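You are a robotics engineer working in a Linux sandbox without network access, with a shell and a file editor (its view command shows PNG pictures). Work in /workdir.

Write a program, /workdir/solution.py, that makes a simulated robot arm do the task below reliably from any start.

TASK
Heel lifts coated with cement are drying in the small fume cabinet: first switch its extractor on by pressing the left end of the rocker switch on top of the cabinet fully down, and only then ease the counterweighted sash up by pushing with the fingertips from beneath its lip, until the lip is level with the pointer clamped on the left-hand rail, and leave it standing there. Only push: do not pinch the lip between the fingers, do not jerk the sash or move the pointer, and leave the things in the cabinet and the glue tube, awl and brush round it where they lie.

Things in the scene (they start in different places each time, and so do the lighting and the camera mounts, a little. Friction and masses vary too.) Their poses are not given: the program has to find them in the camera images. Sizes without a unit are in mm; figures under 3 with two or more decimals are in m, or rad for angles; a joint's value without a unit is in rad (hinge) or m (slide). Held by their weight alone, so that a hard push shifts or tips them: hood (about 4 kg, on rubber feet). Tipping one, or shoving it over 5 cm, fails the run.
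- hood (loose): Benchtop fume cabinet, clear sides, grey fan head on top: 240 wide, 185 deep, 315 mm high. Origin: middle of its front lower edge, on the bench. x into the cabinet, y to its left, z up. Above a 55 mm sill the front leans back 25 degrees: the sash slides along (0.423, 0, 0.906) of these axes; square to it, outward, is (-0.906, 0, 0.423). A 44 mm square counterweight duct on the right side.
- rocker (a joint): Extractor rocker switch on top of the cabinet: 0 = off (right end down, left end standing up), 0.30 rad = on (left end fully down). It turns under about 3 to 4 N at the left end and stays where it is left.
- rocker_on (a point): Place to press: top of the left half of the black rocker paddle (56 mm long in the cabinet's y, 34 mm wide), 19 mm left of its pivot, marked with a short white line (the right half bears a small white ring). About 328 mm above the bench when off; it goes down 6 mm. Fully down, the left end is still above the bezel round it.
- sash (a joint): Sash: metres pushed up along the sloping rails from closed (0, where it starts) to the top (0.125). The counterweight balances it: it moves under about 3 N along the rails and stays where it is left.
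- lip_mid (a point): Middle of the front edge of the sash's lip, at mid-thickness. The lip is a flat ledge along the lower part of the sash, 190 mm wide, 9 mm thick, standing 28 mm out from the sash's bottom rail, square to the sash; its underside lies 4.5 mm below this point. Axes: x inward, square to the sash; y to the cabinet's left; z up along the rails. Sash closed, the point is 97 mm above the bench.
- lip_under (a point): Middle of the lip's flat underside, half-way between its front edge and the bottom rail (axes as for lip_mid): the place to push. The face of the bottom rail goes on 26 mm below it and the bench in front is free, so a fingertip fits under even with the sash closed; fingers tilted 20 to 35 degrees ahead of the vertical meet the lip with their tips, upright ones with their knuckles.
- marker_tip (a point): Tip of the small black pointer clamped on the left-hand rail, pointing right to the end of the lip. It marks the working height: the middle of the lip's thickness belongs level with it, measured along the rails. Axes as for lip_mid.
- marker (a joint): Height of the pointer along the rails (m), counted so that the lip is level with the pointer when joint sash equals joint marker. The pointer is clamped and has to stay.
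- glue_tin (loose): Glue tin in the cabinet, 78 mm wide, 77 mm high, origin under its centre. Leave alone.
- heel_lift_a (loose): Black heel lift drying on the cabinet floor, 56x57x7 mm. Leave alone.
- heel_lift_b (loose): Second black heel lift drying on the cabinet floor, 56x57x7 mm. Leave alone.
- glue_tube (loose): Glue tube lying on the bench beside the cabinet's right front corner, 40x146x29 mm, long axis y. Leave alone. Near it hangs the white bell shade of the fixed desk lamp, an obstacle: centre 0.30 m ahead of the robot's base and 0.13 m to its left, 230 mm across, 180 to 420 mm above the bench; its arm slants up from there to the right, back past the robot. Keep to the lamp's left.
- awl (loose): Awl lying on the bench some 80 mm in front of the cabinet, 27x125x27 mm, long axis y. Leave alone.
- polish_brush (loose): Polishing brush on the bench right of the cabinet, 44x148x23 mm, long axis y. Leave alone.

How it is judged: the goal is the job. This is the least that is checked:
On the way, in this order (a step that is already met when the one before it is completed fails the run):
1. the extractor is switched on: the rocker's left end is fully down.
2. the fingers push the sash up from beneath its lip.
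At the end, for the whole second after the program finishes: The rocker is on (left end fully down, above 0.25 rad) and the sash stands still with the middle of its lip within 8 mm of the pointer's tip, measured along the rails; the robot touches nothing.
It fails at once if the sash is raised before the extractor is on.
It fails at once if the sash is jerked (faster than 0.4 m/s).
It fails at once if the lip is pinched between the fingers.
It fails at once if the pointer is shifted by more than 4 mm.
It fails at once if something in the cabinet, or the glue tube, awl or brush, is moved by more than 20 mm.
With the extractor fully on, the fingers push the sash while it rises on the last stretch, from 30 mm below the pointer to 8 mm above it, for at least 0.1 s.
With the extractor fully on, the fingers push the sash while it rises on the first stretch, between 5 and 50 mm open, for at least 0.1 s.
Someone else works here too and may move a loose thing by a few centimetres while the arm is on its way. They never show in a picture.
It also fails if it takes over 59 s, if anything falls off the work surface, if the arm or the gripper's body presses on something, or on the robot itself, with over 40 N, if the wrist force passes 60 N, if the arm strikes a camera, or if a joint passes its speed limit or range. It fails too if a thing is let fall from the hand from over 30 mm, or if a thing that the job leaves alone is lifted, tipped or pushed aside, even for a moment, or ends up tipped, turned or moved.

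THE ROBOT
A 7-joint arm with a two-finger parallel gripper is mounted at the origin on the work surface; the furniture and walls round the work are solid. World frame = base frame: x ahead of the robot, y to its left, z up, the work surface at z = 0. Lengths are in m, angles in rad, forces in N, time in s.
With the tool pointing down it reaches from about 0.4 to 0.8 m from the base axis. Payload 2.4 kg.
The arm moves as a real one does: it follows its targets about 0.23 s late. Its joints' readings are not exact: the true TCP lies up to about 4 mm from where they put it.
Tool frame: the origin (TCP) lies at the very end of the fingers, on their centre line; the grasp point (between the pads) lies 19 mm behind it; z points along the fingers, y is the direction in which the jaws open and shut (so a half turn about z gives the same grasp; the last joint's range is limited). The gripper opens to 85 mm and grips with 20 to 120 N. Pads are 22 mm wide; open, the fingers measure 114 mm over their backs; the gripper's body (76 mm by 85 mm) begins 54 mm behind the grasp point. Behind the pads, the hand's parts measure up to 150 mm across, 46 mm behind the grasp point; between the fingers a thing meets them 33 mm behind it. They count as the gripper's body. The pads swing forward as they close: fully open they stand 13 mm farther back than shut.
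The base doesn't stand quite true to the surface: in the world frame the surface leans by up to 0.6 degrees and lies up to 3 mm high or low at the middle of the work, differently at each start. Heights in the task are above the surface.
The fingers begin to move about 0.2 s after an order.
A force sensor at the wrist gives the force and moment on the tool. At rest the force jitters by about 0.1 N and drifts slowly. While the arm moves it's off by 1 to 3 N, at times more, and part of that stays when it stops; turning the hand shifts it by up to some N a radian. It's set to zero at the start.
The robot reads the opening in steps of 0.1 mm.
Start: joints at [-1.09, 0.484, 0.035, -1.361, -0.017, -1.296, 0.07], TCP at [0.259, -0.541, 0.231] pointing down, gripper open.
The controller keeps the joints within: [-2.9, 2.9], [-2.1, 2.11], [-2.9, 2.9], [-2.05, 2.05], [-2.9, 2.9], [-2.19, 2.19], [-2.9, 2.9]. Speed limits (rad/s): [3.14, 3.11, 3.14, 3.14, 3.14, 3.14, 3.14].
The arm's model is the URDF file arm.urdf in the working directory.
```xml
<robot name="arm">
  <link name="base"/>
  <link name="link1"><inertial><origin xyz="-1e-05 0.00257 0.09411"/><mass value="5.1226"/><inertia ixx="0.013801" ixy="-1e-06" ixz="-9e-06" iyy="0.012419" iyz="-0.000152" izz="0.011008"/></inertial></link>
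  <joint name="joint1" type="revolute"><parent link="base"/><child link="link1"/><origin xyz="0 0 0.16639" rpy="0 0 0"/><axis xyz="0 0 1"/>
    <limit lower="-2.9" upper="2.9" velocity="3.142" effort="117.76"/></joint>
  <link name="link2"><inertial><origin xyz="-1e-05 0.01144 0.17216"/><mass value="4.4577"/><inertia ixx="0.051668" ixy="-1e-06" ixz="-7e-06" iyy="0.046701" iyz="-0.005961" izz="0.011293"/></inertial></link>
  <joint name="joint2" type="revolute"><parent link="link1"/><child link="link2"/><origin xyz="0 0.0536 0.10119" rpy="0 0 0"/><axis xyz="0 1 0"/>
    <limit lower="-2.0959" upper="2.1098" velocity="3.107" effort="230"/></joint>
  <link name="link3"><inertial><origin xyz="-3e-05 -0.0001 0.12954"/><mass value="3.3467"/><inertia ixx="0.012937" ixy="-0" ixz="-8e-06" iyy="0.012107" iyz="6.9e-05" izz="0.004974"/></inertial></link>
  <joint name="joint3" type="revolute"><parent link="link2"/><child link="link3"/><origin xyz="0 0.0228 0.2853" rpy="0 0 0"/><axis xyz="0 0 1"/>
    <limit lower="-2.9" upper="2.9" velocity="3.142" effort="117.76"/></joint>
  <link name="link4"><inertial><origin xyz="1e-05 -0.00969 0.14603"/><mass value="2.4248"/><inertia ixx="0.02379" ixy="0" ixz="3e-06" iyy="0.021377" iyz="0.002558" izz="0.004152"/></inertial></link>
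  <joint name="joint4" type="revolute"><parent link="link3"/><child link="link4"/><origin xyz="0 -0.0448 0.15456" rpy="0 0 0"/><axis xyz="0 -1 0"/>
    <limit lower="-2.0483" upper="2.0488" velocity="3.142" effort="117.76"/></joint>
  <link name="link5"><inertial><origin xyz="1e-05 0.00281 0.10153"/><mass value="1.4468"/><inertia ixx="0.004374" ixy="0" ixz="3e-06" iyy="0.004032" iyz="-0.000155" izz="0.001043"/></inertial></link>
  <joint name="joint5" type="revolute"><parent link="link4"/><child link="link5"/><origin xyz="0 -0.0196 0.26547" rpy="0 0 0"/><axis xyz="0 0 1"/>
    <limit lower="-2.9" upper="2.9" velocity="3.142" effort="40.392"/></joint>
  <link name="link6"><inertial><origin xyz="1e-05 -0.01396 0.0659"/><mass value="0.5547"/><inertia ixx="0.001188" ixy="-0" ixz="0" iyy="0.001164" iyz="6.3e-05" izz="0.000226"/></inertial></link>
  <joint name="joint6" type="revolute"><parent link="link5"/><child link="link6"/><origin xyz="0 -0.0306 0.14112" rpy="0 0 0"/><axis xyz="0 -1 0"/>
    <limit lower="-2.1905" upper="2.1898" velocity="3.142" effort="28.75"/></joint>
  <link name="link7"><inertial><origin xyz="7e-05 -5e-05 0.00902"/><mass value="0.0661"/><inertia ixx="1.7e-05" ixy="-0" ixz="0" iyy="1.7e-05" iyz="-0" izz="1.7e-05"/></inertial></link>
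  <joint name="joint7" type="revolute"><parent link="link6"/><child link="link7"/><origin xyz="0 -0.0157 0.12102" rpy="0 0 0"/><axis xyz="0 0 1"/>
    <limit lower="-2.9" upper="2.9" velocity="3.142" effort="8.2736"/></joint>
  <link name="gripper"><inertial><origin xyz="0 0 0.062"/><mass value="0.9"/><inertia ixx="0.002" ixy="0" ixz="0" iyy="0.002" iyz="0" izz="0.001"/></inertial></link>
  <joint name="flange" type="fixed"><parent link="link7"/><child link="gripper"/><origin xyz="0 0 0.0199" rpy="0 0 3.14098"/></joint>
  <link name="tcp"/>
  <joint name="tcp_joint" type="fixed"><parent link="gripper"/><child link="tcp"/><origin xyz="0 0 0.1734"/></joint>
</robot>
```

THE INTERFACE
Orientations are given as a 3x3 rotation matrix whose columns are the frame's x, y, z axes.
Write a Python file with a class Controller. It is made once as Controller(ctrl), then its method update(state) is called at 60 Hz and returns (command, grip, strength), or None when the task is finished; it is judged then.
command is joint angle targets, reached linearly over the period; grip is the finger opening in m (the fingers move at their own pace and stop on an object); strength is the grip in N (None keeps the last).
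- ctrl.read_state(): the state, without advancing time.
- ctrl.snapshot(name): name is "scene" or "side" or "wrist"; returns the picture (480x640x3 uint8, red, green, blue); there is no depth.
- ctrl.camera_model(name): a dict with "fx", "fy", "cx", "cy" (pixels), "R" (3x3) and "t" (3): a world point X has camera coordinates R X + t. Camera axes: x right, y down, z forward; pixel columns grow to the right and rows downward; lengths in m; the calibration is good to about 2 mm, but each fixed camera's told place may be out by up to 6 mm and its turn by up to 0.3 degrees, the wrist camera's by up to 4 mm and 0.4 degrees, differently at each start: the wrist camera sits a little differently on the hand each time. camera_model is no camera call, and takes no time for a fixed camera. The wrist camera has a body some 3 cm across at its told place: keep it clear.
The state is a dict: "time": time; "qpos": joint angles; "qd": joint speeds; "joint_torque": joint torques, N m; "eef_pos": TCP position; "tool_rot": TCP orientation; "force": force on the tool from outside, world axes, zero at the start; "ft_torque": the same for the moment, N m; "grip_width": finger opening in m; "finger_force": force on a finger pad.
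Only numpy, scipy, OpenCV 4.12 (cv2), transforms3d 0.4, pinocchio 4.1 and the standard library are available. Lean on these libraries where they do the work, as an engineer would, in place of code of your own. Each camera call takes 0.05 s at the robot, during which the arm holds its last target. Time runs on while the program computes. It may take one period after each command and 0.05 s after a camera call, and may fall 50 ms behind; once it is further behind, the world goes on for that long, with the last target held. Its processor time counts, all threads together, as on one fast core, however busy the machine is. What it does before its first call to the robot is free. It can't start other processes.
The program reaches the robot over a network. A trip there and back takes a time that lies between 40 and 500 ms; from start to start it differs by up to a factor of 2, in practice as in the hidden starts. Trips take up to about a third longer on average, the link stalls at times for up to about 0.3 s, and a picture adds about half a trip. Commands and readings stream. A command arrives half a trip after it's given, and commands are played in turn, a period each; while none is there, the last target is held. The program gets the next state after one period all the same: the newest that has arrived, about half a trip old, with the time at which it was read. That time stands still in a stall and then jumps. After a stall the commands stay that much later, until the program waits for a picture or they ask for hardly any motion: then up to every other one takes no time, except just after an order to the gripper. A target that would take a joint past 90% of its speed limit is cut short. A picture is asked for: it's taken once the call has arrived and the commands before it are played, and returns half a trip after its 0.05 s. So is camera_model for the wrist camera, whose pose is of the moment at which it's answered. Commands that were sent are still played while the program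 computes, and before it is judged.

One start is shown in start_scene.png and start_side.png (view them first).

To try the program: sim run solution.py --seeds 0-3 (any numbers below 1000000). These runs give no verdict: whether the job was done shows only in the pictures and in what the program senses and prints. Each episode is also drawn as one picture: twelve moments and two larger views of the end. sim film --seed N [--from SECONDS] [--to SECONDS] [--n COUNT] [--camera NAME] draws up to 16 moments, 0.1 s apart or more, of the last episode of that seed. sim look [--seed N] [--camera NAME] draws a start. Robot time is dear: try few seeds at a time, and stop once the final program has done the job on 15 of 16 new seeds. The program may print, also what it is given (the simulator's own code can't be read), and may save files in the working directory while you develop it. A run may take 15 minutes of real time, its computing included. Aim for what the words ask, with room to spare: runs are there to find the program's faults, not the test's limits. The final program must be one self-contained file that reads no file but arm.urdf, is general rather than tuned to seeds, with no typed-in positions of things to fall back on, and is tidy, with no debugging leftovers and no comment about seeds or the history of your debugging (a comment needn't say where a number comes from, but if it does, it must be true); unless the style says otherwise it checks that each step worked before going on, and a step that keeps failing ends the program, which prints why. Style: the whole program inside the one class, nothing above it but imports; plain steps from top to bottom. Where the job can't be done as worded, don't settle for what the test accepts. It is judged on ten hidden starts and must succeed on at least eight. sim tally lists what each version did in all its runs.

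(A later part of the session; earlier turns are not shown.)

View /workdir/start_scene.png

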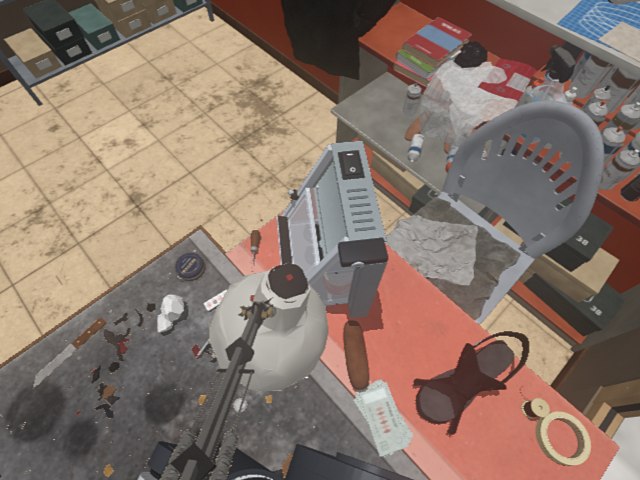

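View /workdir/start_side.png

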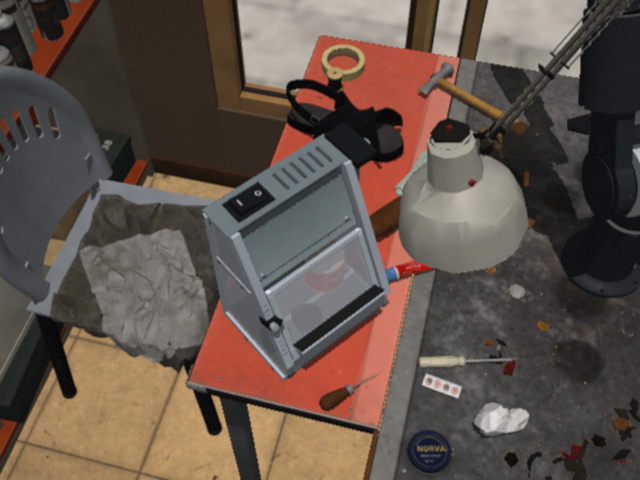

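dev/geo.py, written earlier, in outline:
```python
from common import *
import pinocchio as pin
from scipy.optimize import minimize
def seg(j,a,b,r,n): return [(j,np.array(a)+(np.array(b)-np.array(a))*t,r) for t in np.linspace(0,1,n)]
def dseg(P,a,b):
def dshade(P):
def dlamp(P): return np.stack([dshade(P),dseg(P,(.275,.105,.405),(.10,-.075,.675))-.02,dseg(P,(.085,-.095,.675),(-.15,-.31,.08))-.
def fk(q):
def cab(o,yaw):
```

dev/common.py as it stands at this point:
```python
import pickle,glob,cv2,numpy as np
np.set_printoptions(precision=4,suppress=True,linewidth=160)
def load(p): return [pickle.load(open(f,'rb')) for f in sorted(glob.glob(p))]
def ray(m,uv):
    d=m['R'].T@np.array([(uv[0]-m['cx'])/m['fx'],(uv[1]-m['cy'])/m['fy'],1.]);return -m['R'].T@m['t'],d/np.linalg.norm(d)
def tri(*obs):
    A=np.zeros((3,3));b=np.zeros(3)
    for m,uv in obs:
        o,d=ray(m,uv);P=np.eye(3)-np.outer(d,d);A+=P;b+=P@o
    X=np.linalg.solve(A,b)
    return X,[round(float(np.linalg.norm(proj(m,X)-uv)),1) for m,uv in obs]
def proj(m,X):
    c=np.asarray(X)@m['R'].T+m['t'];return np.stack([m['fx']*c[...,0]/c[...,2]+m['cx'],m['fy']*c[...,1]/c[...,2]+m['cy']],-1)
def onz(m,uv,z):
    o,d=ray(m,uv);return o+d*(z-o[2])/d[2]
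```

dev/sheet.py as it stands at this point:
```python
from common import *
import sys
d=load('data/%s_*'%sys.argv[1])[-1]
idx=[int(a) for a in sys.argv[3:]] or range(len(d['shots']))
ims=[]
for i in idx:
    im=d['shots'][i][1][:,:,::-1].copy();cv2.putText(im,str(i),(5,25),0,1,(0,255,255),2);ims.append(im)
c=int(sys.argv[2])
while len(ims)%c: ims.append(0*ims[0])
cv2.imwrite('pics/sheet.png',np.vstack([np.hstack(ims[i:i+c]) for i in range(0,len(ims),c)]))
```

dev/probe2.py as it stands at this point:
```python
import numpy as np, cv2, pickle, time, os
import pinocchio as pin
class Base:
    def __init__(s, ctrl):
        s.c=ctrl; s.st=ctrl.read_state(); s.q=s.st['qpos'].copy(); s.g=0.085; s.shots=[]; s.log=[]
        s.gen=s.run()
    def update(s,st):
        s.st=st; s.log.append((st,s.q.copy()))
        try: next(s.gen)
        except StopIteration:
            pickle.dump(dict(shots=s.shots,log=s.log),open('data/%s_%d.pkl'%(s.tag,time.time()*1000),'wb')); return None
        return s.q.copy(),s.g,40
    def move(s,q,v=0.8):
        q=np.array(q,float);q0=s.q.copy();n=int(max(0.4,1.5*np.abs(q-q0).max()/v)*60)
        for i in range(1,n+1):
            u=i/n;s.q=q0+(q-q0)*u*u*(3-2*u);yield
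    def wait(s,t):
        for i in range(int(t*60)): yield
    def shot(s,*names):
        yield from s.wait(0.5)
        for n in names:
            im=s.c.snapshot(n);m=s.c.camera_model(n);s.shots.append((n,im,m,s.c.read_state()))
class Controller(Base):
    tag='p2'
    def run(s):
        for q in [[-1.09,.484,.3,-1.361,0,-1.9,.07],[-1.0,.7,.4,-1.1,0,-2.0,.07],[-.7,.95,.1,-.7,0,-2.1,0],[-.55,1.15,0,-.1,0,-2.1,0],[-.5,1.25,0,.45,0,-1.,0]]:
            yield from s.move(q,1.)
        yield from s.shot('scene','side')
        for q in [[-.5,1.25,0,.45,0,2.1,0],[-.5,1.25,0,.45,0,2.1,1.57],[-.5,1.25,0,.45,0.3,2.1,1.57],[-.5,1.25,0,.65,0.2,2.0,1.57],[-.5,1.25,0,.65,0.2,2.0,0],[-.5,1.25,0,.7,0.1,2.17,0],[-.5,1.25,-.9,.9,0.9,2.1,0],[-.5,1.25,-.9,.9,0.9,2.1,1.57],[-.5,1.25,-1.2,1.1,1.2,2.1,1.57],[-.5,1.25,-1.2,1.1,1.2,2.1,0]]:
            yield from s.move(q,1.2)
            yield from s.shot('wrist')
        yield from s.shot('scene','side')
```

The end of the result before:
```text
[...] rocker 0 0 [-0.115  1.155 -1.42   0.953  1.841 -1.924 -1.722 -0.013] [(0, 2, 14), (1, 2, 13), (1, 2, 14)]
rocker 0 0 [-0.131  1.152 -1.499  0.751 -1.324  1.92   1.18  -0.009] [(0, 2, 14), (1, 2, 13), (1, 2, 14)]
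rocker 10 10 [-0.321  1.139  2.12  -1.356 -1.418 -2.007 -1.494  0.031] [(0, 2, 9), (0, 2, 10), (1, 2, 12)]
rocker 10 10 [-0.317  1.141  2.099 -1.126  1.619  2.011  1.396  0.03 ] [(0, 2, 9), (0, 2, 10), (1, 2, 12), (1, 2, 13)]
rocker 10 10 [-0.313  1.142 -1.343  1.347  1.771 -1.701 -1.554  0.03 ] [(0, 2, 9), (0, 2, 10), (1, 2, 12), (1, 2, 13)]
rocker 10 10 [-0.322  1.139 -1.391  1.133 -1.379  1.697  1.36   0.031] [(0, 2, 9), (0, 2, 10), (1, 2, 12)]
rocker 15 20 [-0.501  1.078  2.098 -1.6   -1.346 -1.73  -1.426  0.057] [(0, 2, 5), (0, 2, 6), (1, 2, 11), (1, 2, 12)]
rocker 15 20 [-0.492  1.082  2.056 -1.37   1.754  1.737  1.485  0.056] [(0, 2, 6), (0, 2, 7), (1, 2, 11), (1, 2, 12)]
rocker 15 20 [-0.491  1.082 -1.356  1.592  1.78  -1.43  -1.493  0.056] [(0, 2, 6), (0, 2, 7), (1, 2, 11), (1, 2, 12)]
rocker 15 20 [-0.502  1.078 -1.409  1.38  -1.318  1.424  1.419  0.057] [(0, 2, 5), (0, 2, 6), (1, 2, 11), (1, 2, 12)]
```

```bash
cd /workdir; cat > dev/t10.py <<'E'
from geo import *
def toolR(alpha,beta=0):
    x=np.array([-np.cos(alpha),0,-np.sin(alpha)]);z=np.array([np.sin(alpha),0,-np.cos(alpha)])*np.cos(beta)+np.array([0,np.sin(beta),0]);return np.c_[x,np.cross(z,x),z]
def ik(p,R,q):
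    q=q.copy();F=[0,2,3,4,5,6]
    for i in range(50):
        Jm=pin.computeFrameJacobian(M,Dd,q,TCP,pin.LOCAL_WORLD_ALIGNED);pin.framesForwardKinematics(M,Dd,q);T=Dd.oMf[TCP]
        e=np.r_[p-T.translation,pin.log3(R@T.rotation.T)]
        if abs(e).max()<1e-5:return q
        dq=np.linalg.solve(Jm[:,F],e);q[F]+=dq*min(1,.3/abs(dq).max())
def clr(q):
    if q is None or (abs(q)>LIM).any():return -1
    P,_,_=fk(q);return (dlamp(P)-RR).min()
if __name__=='__main__':
  E=np.array([-.0199,0,.0929]);up=np.array([.423,0,.906])
  for o,yaw in (((.475,.305),-.5),((.455,.30),-.62),((.45,.302),-.46),((.47,.315),-.38),((.495,.312),-.47),((.49,.293),-.62),((.44,.28),-.62),((.44,.33),-.35),((.43,.30),-.5),((.52,.34),-.6)):
    O,R=cab(o,yaw)
    for a in (21,25,29):
      best=(-2,)
      for y in np.arange(-.06,.051,.01):
       for b in (0,-.15,.15):
        for q2 in (1.10,1.125,1.15):
          Rt=toolR(np.radians(a),b);tip=E+[0,y,0]+.02*Rt[:,2]+(.011+.008)*Rt[:,0]
          q=ik(O+R@tip,R@Rt,np.array([-.3,q2,-1.8,1.9,-1.5,1.4,2.1]));c=clr(q)
          if c>best[0]:best=(c,y,b,q,Rt,tip)
      c,y,b,q,Rt,tip=best
      print(o,yaw,a,round(c,3),round(y,2),b,q.round(2),[round(clr(ik(O+R@(tip+dd),R@Rt,q)),3) for dd in (-.04*Rt[:,2],-.08*Rt[:,2],.05*up,.12*up,.1*up-.05*Rt[:,2])])
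E
python dev/t10.py
```

```text
(0.475, 0.305) -0.5 21 0.016 0.03 0.15 [-0.28  1.1  -1.81  1.95 -1.61  1.26  2.15] [np.float64(0.019), np.float64(0.019), np.float64(0.028), np.float64(0.039), np.float64(0.035)]
(0.475, 0.305) -0.5 25 0.011 0.02 0.15 [-0.26  1.1  -1.81  1.99 -1.68  1.3   2.22] [np.float64(0.014), np.float64(0.013), np.float64(0.026), np.float64(0.038), np.float64(0.033)]
(0.475, 0.305) -0.5 29 0.007 -0.01 0 [-0.2   1.15 -1.81  1.97 -1.67  1.51  2.25] [np.float64(0.004), np.float64(-0.002), np.float64(0.019), np.float64(0.029), np.float64(0.021)]
(0.455, 0.3) -0.62 21 0.013 0.04 0.15 [-0.23  1.15 -1.78  1.92 -1.62  1.36  2.29] [np.float64(0.014), np.float64(0.012), np.float64(0.026), np.float64(0.033), np.float64(0.028)]
(0.455, 0.3) -0.62 25 0.009 0.03 0.15 [-0.21  1.15 -1.79  1.96 -1.68  1.41  2.34] [np.float64(0.008), np.float64(0.005), np.float64(0.022), np.float64(0.031), np.float64(0.026)]
(0.455, 0.3) -0.62 29 0.003 -0.03 0 [-0.19  1.15 -1.8   2.01 -1.63  1.56  2.4 ] [np.float64(0.001), np.float64(-0.006), np.float64(0.015), np.float64(0.031), np.float64(0.021)]
(0.45, 0.302) -0.46 21 0.013 0.04 0.15 [-0.27  1.1  -1.79  1.99 -1.62  1.26  2.17] [np.float64(0.016), np.float64(0.016), np.float64(0.026), np.float64(0.037), np.float64(0.033)]
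(0.45, 0.302) -0.46 25 0.008 0.04 0.15 [-0.23  1.12 -1.79  2.01 -1.7   1.33  2.23] [np.float64(0.01), np.float64(0.009), np.float64(0.022), np.float64(0.035), np.float64(0.029)]
(0.45, 0.302) -0.46 29 0.003 0.0 0 [-0.19  1.15 -1.8   2.01 -1.67  1.51  2.27] [np.float64(0.0), np.float64(-0.005), np.float64(0.016), np.float64(0.028), np.float64(0.018)]
(0.47, 0.315) -0.38 21 0.014 0.01 0 [-0.24  1.15 -1.78  1.92 -1.57  1.4   2.04] [np.float64(0.015), np.float64(0.012), np.float64(0.025), np.float64(0.03), np.float64(0.025)]
(0.47, 0.315) -0.38 25 0.01 0.03 0.15 [-0.26  1.1  -1.81  2.   -1.7   1.26  2.14] [np.float64(0.014), np.float64(0.014), np.float64(0.024), np.float64(0.035), np.float64(0.031)]
(0.47, 0.315) -0.38 29 0.006 -0.01 0 [-0.22  1.12 -1.81  2.01 -1.69  1.45  2.17] [np.float64(0.004), np.float64(0.0), np.float64(0.019), np.float64(0.031), np.float64(0.022)]
(0.495, 0.312) -0.47 21 0.018 -0.02 0 [-0.29  1.1  -1.82  1.92 -1.53  1.36  2.07] [np.float64(0.019), np.float64(0.017), np.float64(0.03), np.float64(0.039), np.float64(0.032)]
(0.495, 0.312) -0.47 25 0.013 -0.01 0 [-0.24  1.15 -1.8   1.91 -1.62  1.44  2.13] [np.float64(0.014), np.float64(0.01), np.float64(0.026), np.float64(0.032), np.float64(0.026)]
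(0.495, 0.312) -0.47 29 0.009 0.02 0.15 [-0.23  1.12 -1.83  1.97 -1.76  1.34  2.21] [np.float64(0.01), np.float64(0.009), np.float64(0.023), np.float64(0.035), np.float64(0.029)]
(0.49, 0.293) -0.62 21 0.019 0.0 0 [-0.26  1.15 -1.81  1.86 -1.53  1.45  2.18] [np.float64(0.017), np.float64(0.013), np.float64(0.028), np.float64(0.034), np.float64(0.028)]
(0.49, 0.293) -0.62 25 0.014 -0.01 0 [-0.24  1.15 -1.81  1.9  -1.59  1.49  2.24] [np.float64(0.012), np.float64(0.007), np.float64(0.026), np.float64(0.033), np.float64(0.027)]
(0.49, 0.293) -0.62 29 0.009 -0.03 0 [-0.23  1.12 -1.84  1.96 -1.63  1.51  2.32] [np.float64(0.006), np.float64(0.001), np.float64(0.022), np.float64(0.038), np.float64(0.026)]
(0.44, 0.28) -0.62 21 0.013 0.0 0 [-0.27  1.1  -1.8   1.98 -1.5   1.43  2.29] [np.float64(0.012), np.float64(0.009), np.float64(0.027), np.float64(0.04), np.float64(0.03)]
(0.44, 0.28) -0.62 25 0.009 0.01 0 [-0.21  1.15 -1.79  1.96 -1.58  1.52  2.33] [np.float64(0.006), np.float64(0.0), np.float64(0.021), np.float64(0.031), np.float64(0.024)]
(0.44, 0.28) -0.62 29 0.004 0.04 0.15 [-0.19  1.15 -1.8   2.01 -1.73  1.47  2.41] [np.float64(0.002), np.float64(-0.002), np.float64(0.015), np.float64(0.031), np.float64(0.024)]
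(0.44, 0.33) -0.35 21 0.009 0.0 0 [-0.22  1.15 -1.76  1.98 -1.57  1.42  2.1 ] [np.float64(0.009), np.float64(0.006), np.float64(0.022), np.float64(0.028), np.float64(0.022)]
(0.44, 0.33) -0.35 25 0.004 0.04 0.15 [-0.19  1.15 -1.77  2.01 -1.72  1.33  2.18] [np.float64(0.005), np.float64(0.004), np.float64(0.017), np.float64(0.026), np.float64(0.022)]
(0.44, 0.33) -0.35 29 -0.005 0.0 0 [-0.15  1.15 -1.79  2.02 -1.69  1.49  2.21] [np.float64(-0.008), np.float64(-0.014), np.float64(0.008), np.float64(0.02), np.float64(0.009)]
(0.43, 0.3) -0.5 21 0.009 0.04 0.15 [-0.25  1.1  -1.78  2.02 -1.62  1.29  2.25] [np.float64(0.011), np.float64(0.011), np.float64(0.023), np.float64(0.036), np.float64(0.03)]
(0.43, 0.3) -0.5 25 0.005 0.0 0 [-0.21  1.15 -1.77  2.02 -1.6   1.5   2.29] [np.float64(0.004), np.float64(-0.001), np.float64(0.018), np.float64(0.03), np.float64(0.022)]
(0.43, 0.3) -0.5 29 -0.004 0.05 0.15 [-0.15  1.15 -1.8   2.01 -1.75  1.43  2.34] [np.float64(-0.006), np.float64(-0.01), np.float64(0.01), np.float64(0.025), np.float64(0.015)]
(0.52, 0.34) -0.6 21 0.019 -0.01 0.15 [-0.25  1.15 -1.8   1.86 -1.62  1.32  2.19] [np.float64(0.02), np.float64(0.019), np.float64(0.028), np.float64(0.034), np.float64(0.03)]
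(0.52, 0.34) -0.6 25 0.014 -0.02 0.15 [-0.24  1.15 -1.81  1.9  -1.68  1.37  2.25] [np.float64(0.015), np.float64(0.013), np.float64(0.026), np.float64(0.033), np.float64(0.029)]
(0.52, 0.34) -0.6 29 0.009 -0.04 0.15 [-0.23  1.12 -1.83  1.97 -1.73  1.4   2.32] [np.float64(0.009), np.float64(0.006), np.float64(0.022), np.float64(0.038), np.float64(0.03)]
```

```bash
cd /workdir; cat > dev/t11.py <<'E'
from t10 import *
W=np.array([[-1.09,.484,.035,-1.361,-.017,-1.296,.07],[-.85,.85,.1,-.95,0,-1.6,.3],[-.55,1.12,-.1,0,-.2,-1.3,.6],[-.5,1.12,-.7,.9,-.8,0.1,1.0],[-.45,1.12,-1.1,1.35,-1.2,1.3,1.4]])
for a,b in zip(W,W[1:]):
    for t in np.linspace(0,1,6):
        q=a+(b-a)*t;P,p,T=fk(q);cam=p+T@[.071,0,-.146];A=np.vstack([P,p,cam]);r=np.r_[RR,.03,.02]
        print(q.round(2),'lamp',round((dlamp(A)-r).min(),3),'ymin',round((A[:,1]-r).min(),3),'cam',round((np.linalg.norm(A-[.207,-.091,.939],axis=1)-r).min(),2),p.round(2),T[:,2].round(2))
O,R=cab((.475,.305),-.5)
for tip,a,b in [((.15,.075,.42),12,12),((.15,.075,.33),12,12),((.10,.06,.42),10,15),((.04,.03,.36),15,10),((.0,.03,.28),22,10),((-.03,.04,.2),22,15),((-.04,.0,.17),22,0),((-.05,.0,.13),22,0),((-.05,.06,.16),22,15)]:
    q=ik(O+R@tip,R@toolR(np.radians(a),np.radians(b)),np.array([-.3,1.12,-1.8,1.9,-1.5,1.4,2.1]));P,p,T=fk(q);print(tip,a,b,q.round(2),round(clr(q),3),(dcab(P,O,R)-RR).min().round(3))
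E
python dev/t11.py; python - <<'E'
import sys;sys.path.insert(0,'dev')
from common import *
d=load('data/p2*')[-1]['shots'][1];im,m=d[1],d[2]
g=im.max(2);n,l,s,c=cv2.connectedComponentsWithStats((g<55).astype(np.uint8))
for i in range(1,n):
        if 400<s[i,4]<2000 and 280<c[i,0]<380 and 280<c[i,1]<370:
            P=np.array([onz(m,u[::-1],.095) for u in np.argwhere(l==i)])[:,:2];w,v=np.linalg.eigh(np.cov(P.T));v=v[:,1]*np.sign(v[1,1]);print(P.mean(0),np.degrees(np.arctan2(-v[0],v[1])))
E
```

```text
[-1.09  0.48  0.04 -1.36 -0.02 -1.3   0.07] lamp 0.004 ymin -0.625 cam 0.23 [ 0.26 -0.54  0.23] [ 0. -0. -1.]
[-1.04  0.56  0.05 -1.28 -0.01 -1.36  0.12] lamp 0.031 ymin -0.626 cam 0.24 [ 0.3  -0.54  0.22] [-0.02  0.05 -1.  ]
[-0.99  0.63  0.06 -1.2  -0.01 -1.42  0.16] lamp 0.044 ymin -0.624 cam 0.27 [ 0.34 -0.53  0.2 ] [-0.04  0.1  -0.99]
[-0.95  0.7   0.07 -1.11 -0.01 -1.48  0.21] lamp 0.057 ymin -0.617 cam 0.29 [ 0.37 -0.51  0.19] [-0.06  0.14 -0.99]
[-0.9   0.78  0.09 -1.03 -0.   -1.54  0.25] lamp 0.067 ymin -0.607 cam 0.31 [ 0.41 -0.5   0.17] [-0.09  0.19 -0.98]
[-0.85  0.85  0.1  -0.95  0.   -1.6   0.3 ] lamp 0.075 ymin -0.592 cam 0.34 [ 0.44 -0.48  0.16] [-0.13  0.23 -0.96]
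[-0.85  0.85  0.1  -0.95  0.   -1.6   0.3 ] lamp 0.075 ymin -0.592 cam 0.34 [ 0.44 -0.48  0.16] [-0.13  0.23 -0.96]
[-0.79  0.9   0.06 -0.76 -0.04 -1.54  0.36] lamp 0.076 ymin -0.624 cam 0.36 [ 0.51 -0.53  0.19] [-0.04  0.05 -1.  ]
[-0.73  0.96  0.02 -0.57 -0.08 -1.48  0.42] lamp 0.076 ymin -0.64 cam 0.39 [ 0.57 -0.58  0.23] [ 0.06 -0.14 -0.99]
[-0.67  1.01 -0.02 -0.38 -0.12 -1.42  0.48] lamp 0.075 ymin -0.64 cam 0.41 [ 0.63 -0.6   0.29] [ 0.17 -0.31 -0.94]
[-0.61  1.07 -0.06 -0.19 -0.16 -1.36  0.54] lamp 0.066 ymin -0.644 cam 0.43 [ 0.69 -0.61  0.35] [ 0.28 -0.46 -0.84]
[-0.55  1.12 -0.1   0.   -0.2  -1.3   0.6 ] lamp 0.058 ymin -0.633 cam 0.45 [ 0.75 -0.6   0.43] [ 0.4  -0.58 -0.71]
[-0.55  1.12 -0.1   0.   -0.2  -1.3   0.6 ] lamp 0.058 ymin -0.633 cam 0.45 [ 0.75 -0.6   0.43] [ 0.4  -0.58 -0.71]
[-0.54  1.12 -0.22  0.18 -0.32 -1.02  0.68] lamp 0.057 ymin -0.654 cam 0.43 [ 0.77 -0.62  0.64] [ 0.53 -0.8  -0.28]
[-0.53  1.12 -0.34  0.36 -0.44 -0.74  0.76] lamp 0.056 ymin -0.578 cam 0.4 [ 0.76 -0.55  0.86] [ 0.59 -0.78  0.22]
[-0.52  1.12 -0.46  0.54 -0.56 -0.46  0.84] lamp 0.055 ymin -0.409 cam 0.35 [ 0.74 -0.38  1.03] [ 0.59 -0.51  0.62]
[-0.51  1.12 -0.58  0.72 -0.68 -0.18  0.92] lamp 0.054 ymin -0.216 cam 0.31 [ 0.71 -0.15  1.11] [ 0.56 -0.08  0.83]
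[-0.5   1.12 -0.7   0.9  -0.8   0.1   1.  ] lamp 0.053 ymin -0.208 cam 0.29 [0.67 0.1  1.09] [0.5  0.39 0.77]
[-0.5   1.12 -0.7   0.9  -0.8   0.1   1.  ] lamp 0.053 ymin -0.208 cam 0.29 [0.67 0.1  1.09] [0.5  0.39 0.77]
[-0.49  1.12 -0.78  0.99 -0.88  0.34  1.08] lamp 0.052 ymin -0.201 cam 0.3 [0.65 0.24 1.01] [0.48 0.67 0.56]
[-0.48  1.12 -0.86  1.08 -0.96  0.58  1.16] lamp 0.051 ymin -0.194 cam 0.33 [0.64 0.35 0.89] [0.45 0.85 0.26]
[-0.47  1.12 -0.94  1.17 -1.04  0.82  1.24] lamp 0.05 ymin -0.187 cam 0.34 [0.62 0.42 0.76] [ 0.41  0.91 -0.08]
[-0.46  1.12 -1.02  1.26 -1.12  1.06  1.32] lamp 0.049 ymin -0.18 cam 0.36 [0.6  0.44 0.62] [ 0.37  0.83 -0.42]
[-0.45  1.12 -1.1   1.35 -1.2   1.3   1.4 ] lamp 0.048 ymin -0.173 cam 0.38 [0.57 0.42 0.49] [ 0.33  0.63 -0.71]
(0.15, 0.075, 0.42) 12 12 [-0.22  1.12 -1.18  0.97 -1.55  1.88  1.3 ] 0.005 0.067
(0.15, 0.075, 0.33) 12 12 [-0.37  1.12 -1.39  1.22 -1.37  1.64  1.4 ] 0.038 0.06
(0.1, 0.06, 0.42) 10 15 [-0.3   1.12 -1.13  1.15 -1.45  1.85  1.45] 0.023 0.095
(0.04, 0.03, 0.36) 15 10 [-0.34  1.12 -1.18  1.45 -1.43  1.84  1.67] 0.032 0.114
(0.0, 0.03, 0.28) 22 10 [-0.34  1.12 -1.3   1.72 -1.5   1.72  1.88] 0.032 0.119
(-0.03, 0.04, 0.2) 22 15 [-0.37  1.12 -1.44  1.91 -1.56  1.48  2.04] 0.037 0.118
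(-0.04, 0.0, 0.17) 22 0 [-0.26  1.12 -1.55  1.84 -1.47  1.65  2.06] 0.016 0.101
(-0.05, 0.0, 0.13) 22 0 [-0.24  1.12 -1.65  1.89 -1.49  1.57  2.12] 0.011 0.098
(-0.05, 0.06, 0.16) 22 15 [-0.29  1.12 -1.56  1.92 -1.6   1.41  2.12] 0.022 0.113
[0.4478 0.3021] -26.731470612492725
```

```bash
cd /workdir; cat > dev/t11.py <<'E'
from t10 import *
import json
W=[[-1.09,.484,.035,-1.361,-.017,-1.296,.07],[-.85,.8,.15,-1.1,0,-1.5,.3],[-.48,1.12,0,-.3,.2,-1.3,.6],[-.45,1.12,-.4,.7,-.1,0.,1.0],[-.45,1.12,-1.1,1.35,-1.2,1.3,1.3]]
O,R=cab((.451,.300),np.radians(-26.7))
Q=[];prev=np.array(W[-1]);path=[]
for tip,a,b in [((.16,.075,.40),0,22),((.15,.075,.36),0,22),((.10,.06,.40),5,20),((.04,.05,.35),12,15),((.0,.06,.27),18,15),((-.02,.08,.21),22,20),((-.035,.05,.17),22,12),((-.045,.03,.13),22,8),((-.036,.03,.07),22,8)]:
    q=ik(O+R@tip,R@toolR(np.radians(a),np.radians(b)),np.array([-.3,1.12,-1.8,1.9,-1.5,1.4,2.1]));P,p,T=fk(q);print(tip,a,b,q.round(2),round(clr(q),3),(dcab(P,O,R)-RR).min().round(3));Q.append(q.tolist())
A_=np.array(W+Q)
for a,b in zip(A_,A_[1:]):
    o=[]
    for t in np.linspace(0,1,12):
        q=a+(b-a)*t;P,p,T=fk(q);cam=p+T@[.071,0,-.146];A=np.vstack([P,p,cam]);r=np.r_[RR,.01,.02]
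        o.append([(dlamp(A)-r).min(),(A[:,1]-r).min(),(np.linalg.norm(A-[.207,-.091,.939],axis=1)-r).min(),-A[:,0].max(),A[:,2].min(),(dcab(A,O,R)-r).min()])
    print(np.min(o,0))
json.dump([W,Q],open('data/wq.json','w'))
E
python dev/t11.py
```

```text
(0.16, 0.075, 0.4) 0 22 [-0.45  1.12 -1.28  1.13 -1.15  1.64  1.31] 0.048 0.127
(0.15, 0.075, 0.36) 0 22 [-0.51  1.12 -1.35  1.26 -1.1   1.53  1.34] 0.054 0.087
(0.1, 0.06, 0.4) 5 20 [-0.45  1.12 -1.17  1.31 -1.25  1.69  1.48] 0.048 0.128
(0.04, 0.05, 0.35) 12 15 [-0.41  1.12 -1.18  1.54 -1.35  1.71  1.68] 0.044 0.105
(0.0, 0.06, 0.27) 18 15 [-0.39  1.12 -1.3   1.77 -1.45  1.58  1.88] 0.041 0.115
(-0.02, 0.08, 0.21) 22 20 [-0.37  1.12 -1.42  1.93 -1.59  1.41  2.03] 0.038 0.111
(-0.035, 0.05, 0.17) 22 12 [-0.32  1.12 -1.5   1.95 -1.56  1.48  2.09] 0.027 0.109
(-0.045, 0.03, 0.13) 22 8 [-0.29  1.12 -1.6   1.99 -1.57  1.46  2.15] 0.021 0.102
(-0.036, 0.03, 0.07) 22 8 [-0.28  1.12 -1.76  2.03 -1.64  1.32  2.21] -1 0.07
[ 0.0036 -0.6251  0.2269 -0.5382  0.1311  0.2158]
[ 0.0512 -0.5633  0.3199 -0.8346  0.1311  0.1286]
[ 0.0484 -0.518   0.3051 -0.913   0.2304  0.1206]
[ 0.0484 -0.2058  0.2757 -0.6833  0.2676  0.1206]
[ 0.0484 -0.1725  0.3768 -0.6357  0.2676  0.065 ]
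[ 0.0484 -0.1844  0.3988 -0.6357  0.2676  0.025 ]
[ 0.0483 -0.1844  0.3872 -0.6284  0.2676  0.025 ]
[ 0.0444 -0.1688  0.3872 -0.5673  0.2676  0.0551]
[ 0.0412 -0.1543  0.3948 -0.5092  0.2676  0.0784]
[ 0.0382 -0.1389  0.4055 -0.478   0.21    0.0737]
[ 0.027  -0.1293  0.4058 -0.4691  0.17    0.0704]
[ 0.0214 -0.1103  0.4088 -0.4422  0.13    0.0625]
[ 0.0069 -0.105   0.4113 -0.4323  0.07    0.029 ]
```

```bash
cd /workdir; sed -i 's/((-.036,.03,.07),22,8)/((-.036,.01,.07),21,0)/' dev/t11.py; python dev/t11.py | sed -n '9p;$p'; cat dev/base.py > dev/probe3.py; python - <<'E' >> dev/probe3.py
import json
W,Q=json.load(open('data/wq.json'))
print(f'''class Controller(Base):
    tag='p3'
    def run(s):
        yield from s.shot('scene','side')
        s.g=0.0
        for q in {W[1:]}:
            yield from s.move(q,1.)
        yield from s.shot('wrist','scene','side')
        for q in {Q}:
            yield from s.move(q,.25)
            yield from s.shot('wrist','side')
        yield from s.shot('scene')
''')
E
sim run dev/probe3.py --seeds 0; python dev/sheet.py p3 3 2 3 4 5 7 9 11 13 15 17 19 21
```

View /workdir/pics/sheet.png

```text
(-0.036, 0.01, 0.07) 21 0 [-0.24  1.12 -1.78  1.96 -1.53  1.41  2.15] 0.01 0.069
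[ 0.0102 -0.103   0.4113 -0.4243  0.07    0.029 ]
seed 0: stopped at 1.39 s: the arm or the gripper's body pressed on something with over 40 N (arm wrist1 on shop_window_c2) (1.39 s)
  peaks (forces smoothed over 0.04 s; joint_speed as a share of its limit): {'wrist_N': 4.8, 'joint_speed': 0.13}
seed 0 drawn, picture: /workdir/pics/film_11_0.png
1 run
Traceback (most recent call last):
  File "/workdir/dev/sheet.py", line 3, in <module>
    d=load('data/%s_*'%sys.argv[1])[-1]
      ~~~~~~~~~~~~~~~~~~~~~~~~~~~~~^^^^
IndexError: list index out of range
```

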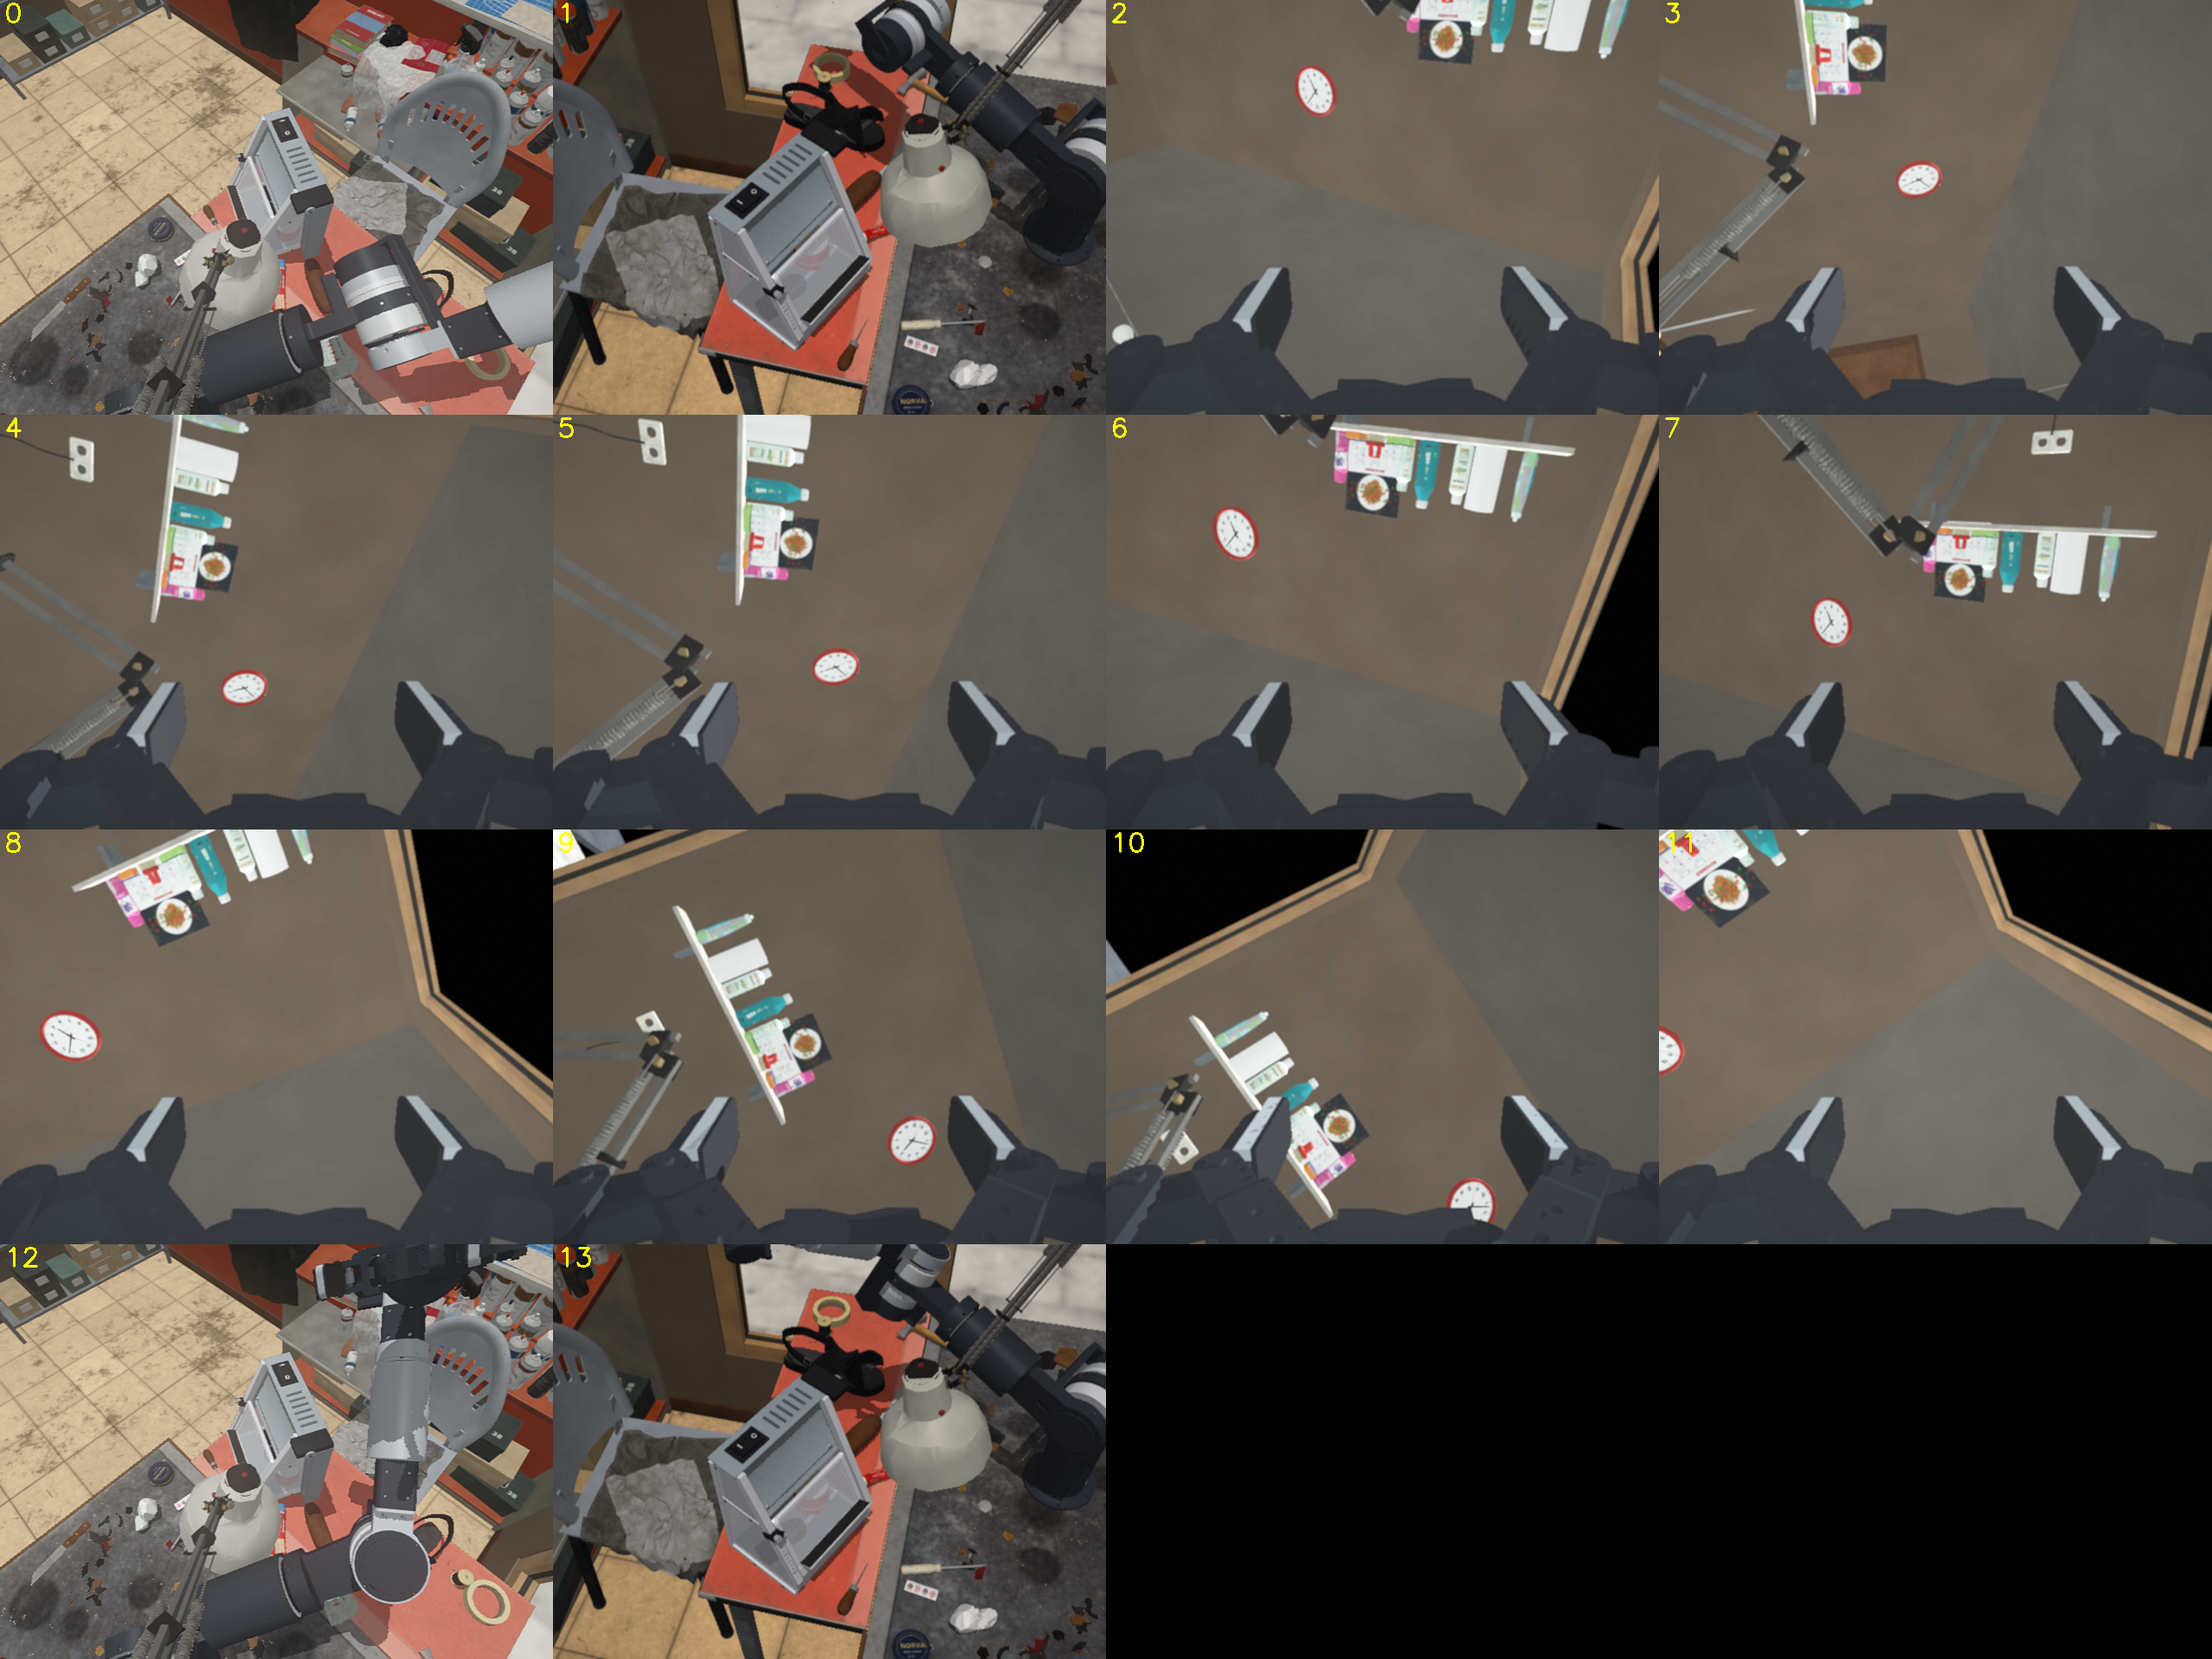

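```bash
cd /workdir; cat > dev/t12.py <<'E'
from common import *
p=load('data/p1*')[-1]['shots'];w=load('data/p0*')[0]['wrist']
# top-view consistency: back-project each image to vertical-line bearings
views=[(p[i][1],p[i][2]) for i in (9,10,11,14,15,16)]+[w]
out=[]
for im,m in views:
    o=-m['R'].T@m['t'];
    xs=np.linspace(.15,.65,500);ys=np.linspace(-.45,-.8,350);X,Y=np.meshgrid(xs,ys);acc=np.zeros(X.shape+(3,));n=np.zeros(X.shape)
    best=None
    for z in np.arange(-.3,.9,.03):
        P=np.stack([X,Y,0*X+z],-1);u=proj(m,P).astype(np.float32);ok=((P@m['R'].T+m['t'])[...,2]>.02)&(u[...,0]>0)&(u[...,0]<639)&(u[...,1]>0)&(u[...,1]<300)
        acc+=cv2.remap(im,u[...,0],u[...,1],1)*ok[...,None];n+=ok
    a=(acc/np.maximum(n,1)[...,None]).astype(np.uint8)[:,:,::-1].copy();
    for x in range(50,500,50):cv2.line(a,(x,0),(x,350),(0,255,0))
    for y in range(50,350,50):cv2.line(a,(0,y),(500,y),(0,255,0))
    print(o);out.append(a)
out.append(0*a);out.append(0*a)
cv2.imwrite('pics/a.png',np.vstack([np.hstack(out[i:i+3]) for i in (0,3,6)]))
E
python dev/t12.py
```

View /workdir/pics/a.png

```text
[ 0.4485 -0.4065  0.5213]
[ 0.4527 -0.4292  0.6298]
[ 0.4642 -0.3874  0.7315]
[ 0.4515 -0.35    0.5128]
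[ 0.4518 -0.3872  0.5909]
[ 0.4577 -0.2754  0.469 ]
[ 0.2916 -0.6039  0.3769]
```

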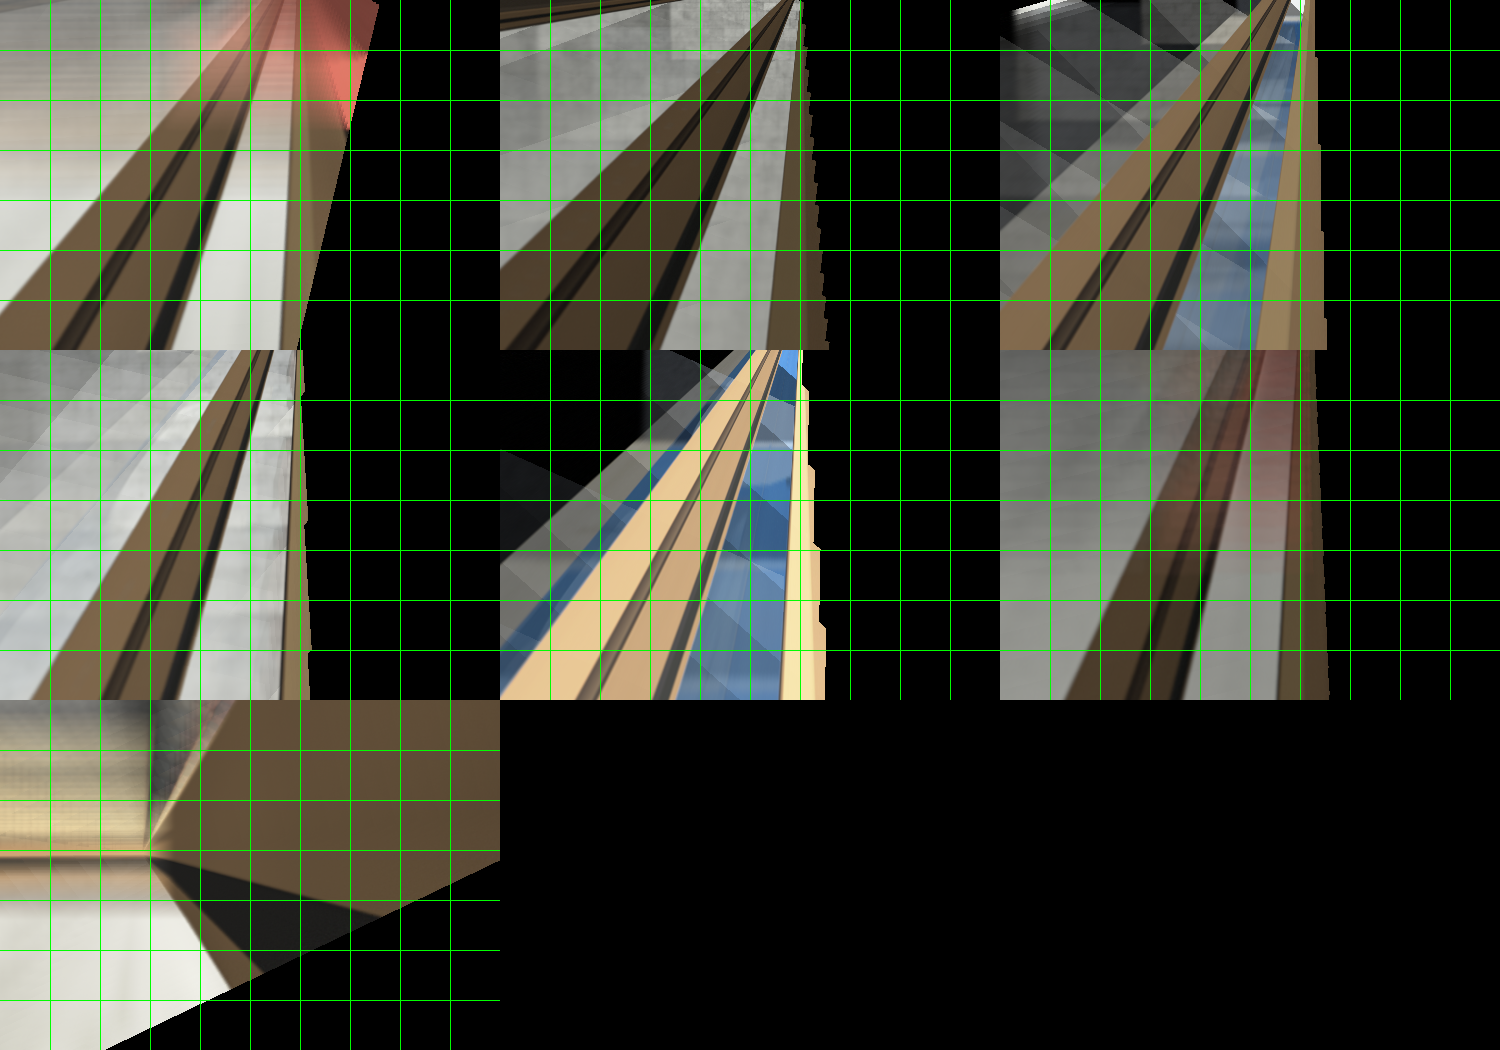

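```bash
cd /workdir; cat > dev/t13.py <<'E'
from t10 import *
import json
def dwall(A):
    dx=np.maximum(.328-A[:,0],0);dy=A[:,1]+.543
    return np.minimum(np.where(dy>0,np.hypot(dx,dy),np.where(dx>0,dx,dy)),A[:,1]+.64)
O,R=cab((.451,.300),np.radians(-26.7))
def report(W,n=8):
  for a,b in zip(W,W[1:]):
    for t in np.linspace(0,1,n)[:-1]**1.5:
        q=a+(b-a)*t;P,p,T=fk(q);cam=p+T@[.071,0,-.146];A=np.vstack([P,p,cam,p+T@[0,.04,-.065],p+T@[0,-.04,-.065]]);r=np.r_[RR,.02,.025,.035,.035]
        print(q.round(2),'lamp',round((dlamp(A)-r).min(),3),'wall',round((dwall(A)-r).min(),3),'cam',round((np.linalg.norm(A-[.207,-.091,.939],axis=1)-r).min(),2),p.round(2))
    print()
W=np.array([[-1.09,.484,.035,-1.361,-.017,-1.296,.07],[-1.09,.52,.35,-1.58,0,-1.3,.07],[-.75,.8,.35,-1.2,0,-1.3,.3],[-.45,1.12,0,-.3,.2,-1.3,.6],[-.45,1.12,-.4,.7,-.1,0.,1.0],[-.45,1.12,-1.1,1.35,-1.2,1.3,1.3]])
report(W)
json.dump([W.tolist(),json.load(open('data/wq.json'))[1]],open('data/wq.json','w'))
E
python dev/t13.py
```

```text
[-1.09  0.48  0.04 -1.36 -0.02 -1.3   0.07] lamp 0.004 wall -0.008 cam 0.23 [ 0.26 -0.54  0.23]
[-1.09  0.49  0.05 -1.37 -0.02 -1.3   0.07] lamp 0.005 wall -0.008 cam 0.23 [ 0.27 -0.53  0.23]
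[-1.09  0.49  0.08 -1.39 -0.01 -1.3   0.07] lamp 0.008 wall -0.009 cam 0.23 [ 0.28 -0.52  0.21]
[-1.09  0.49  0.12 -1.42 -0.01 -1.3   0.07] lamp 0.011 wall -0.025 cam 0.23 [ 0.29 -0.5   0.2 ]
[-1.09  0.5   0.17 -1.46 -0.01 -1.3   0.07] lamp 0.015 wall -0.034 cam 0.23 [ 0.31 -0.47  0.18]
[-1.09  0.51  0.23 -1.49 -0.01 -1.3   0.07] lamp 0.02 wall -0.01 cam 0.23 [ 0.32 -0.45  0.17]
[-1.09  0.51  0.28 -1.53 -0.   -1.3   0.07] lamp 0.024 wall 0.018 cam 0.23 [ 0.34 -0.41  0.15]

[-1.09  0.52  0.35 -1.58  0.   -1.3   0.07] lamp 0.028 wall 0.046 cam 0.23 [ 0.35 -0.38  0.14]
[-1.07  0.54  0.35 -1.56  0.   -1.3   0.08] lamp 0.029 wall 0.048 cam 0.23 [ 0.37 -0.38  0.13]
[-1.04  0.56  0.35 -1.52  0.   -1.3   0.11] lamp 0.032 wall 0.05 cam 0.24 [ 0.39 -0.37  0.13]
[-0.99  0.6   0.35 -1.47  0.   -1.3   0.13] lamp 0.036 wall 0.055 cam 0.25 [ 0.42 -0.37  0.13]
[-0.94  0.64  0.35 -1.42  0.   -1.3   0.17] lamp 0.04 wall 0.063 cam 0.26 [ 0.45 -0.36  0.12]
[-0.88  0.69  0.35 -1.35  0.   -1.3   0.21] lamp 0.044 wall 0.075 cam 0.27 [ 0.49 -0.35  0.11]
[-0.82  0.74  0.35 -1.28  0.   -1.3   0.25] lamp 0.047 wall 0.091 cam 0.29 [ 0.54 -0.33  0.1 ]

[-0.75  0.8   0.35 -1.2   0.   -1.3   0.3 ] lamp 0.049 wall 0.113 cam 0.31 [ 0.58 -0.31  0.09]
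[-0.73  0.82  0.33 -1.15  0.01 -1.3   0.32] lamp 0.05 wall 0.108 cam 0.32 [ 0.6  -0.32  0.1 ]
[-0.7   0.85  0.3  -1.06  0.03 -1.3   0.35] lamp 0.051 wall 0.094 cam 0.33 [ 0.62 -0.34  0.1 ]
[-0.67  0.89  0.25 -0.95  0.06 -1.3   0.38] lamp 0.053 wall 0.079 cam 0.35 [ 0.66 -0.35  0.12]
[-0.62  0.94  0.2  -0.81  0.09 -1.3   0.43] lamp 0.054 wall 0.065 cam 0.37 [ 0.7  -0.37  0.14]
[-0.57  0.99  0.14 -0.66  0.12 -1.3   0.48] lamp 0.055 wall 0.057 cam 0.4 [ 0.75 -0.38  0.16]
[-0.51  1.05  0.07 -0.49  0.16 -1.3   0.54] lamp 0.055 wall 0.06 cam 0.43 [ 0.8  -0.39  0.19]

[-0.45  1.12  0.   -0.3   0.2  -1.3   0.6 ] lamp 0.048 wall 0.078 cam 0.45 [ 0.85 -0.38  0.23]
[-0.45  1.12 -0.02 -0.25  0.18 -1.23  0.62] lamp 0.048 wall 0.063 cam 0.45 [ 0.87 -0.41  0.27]
[-0.45  1.12 -0.06 -0.15  0.15 -1.1   0.66] lamp 0.048 wall 0.045 cam 0.45 [ 0.9  -0.45  0.36]
[-0.45  1.12 -0.11 -0.02  0.12 -0.94  0.71] lamp 0.048 wall 0.029 cam 0.45 [ 0.92 -0.48  0.48]
[-0.45  1.12 -0.17  0.13  0.07 -0.74  0.77] lamp 0.048 wall 0.025 cam 0.44 [ 0.92 -0.49  0.65]
[-0.45  1.12 -0.24  0.3   0.02 -0.52  0.84] lamp 0.048 wall 0.063 cam 0.41 [ 0.88 -0.44  0.83]
[-0.45  1.12 -0.32  0.49 -0.04 -0.27  0.92] lamp 0.048 wall 0.158 cam 0.37 [ 0.8  -0.33  1.01]

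[-0.45  1.12 -0.4   0.7  -0.1   0.    1.  ] lamp 0.048 wall 0.31 cam 0.31 [ 0.68 -0.16  1.12]
[-0.45  1.12 -0.44  0.74 -0.16  0.07  1.02] lamp 0.048 wall 0.343 cam 0.3 [ 0.66 -0.1   1.14]
[-0.45  1.12 -0.51  0.8  -0.27  0.2   1.05] lamp 0.048 wall 0.345 cam 0.28 [ 0.62 -0.    1.14]
[-0.45  1.12 -0.6   0.88 -0.41  0.36  1.08] lamp 0.048 wall 0.349 cam 0.28 [0.59 0.13 1.1 ]
[-0.45  1.12 -0.7   0.98 -0.58  0.56  1.13] lamp 0.048 wall 0.353 cam 0.28 [0.56 0.27 1.02]
[-0.45  1.12 -0.82  1.09 -0.76  0.78  1.18] lamp 0.048 wall 0.358 cam 0.31 [0.55 0.39 0.87]
[-0.45  1.12 -0.96  1.22 -0.97  1.03  1.24] lamp 0.048 wall 0.364 cam 0.35 [0.56 0.44 0.68]
```

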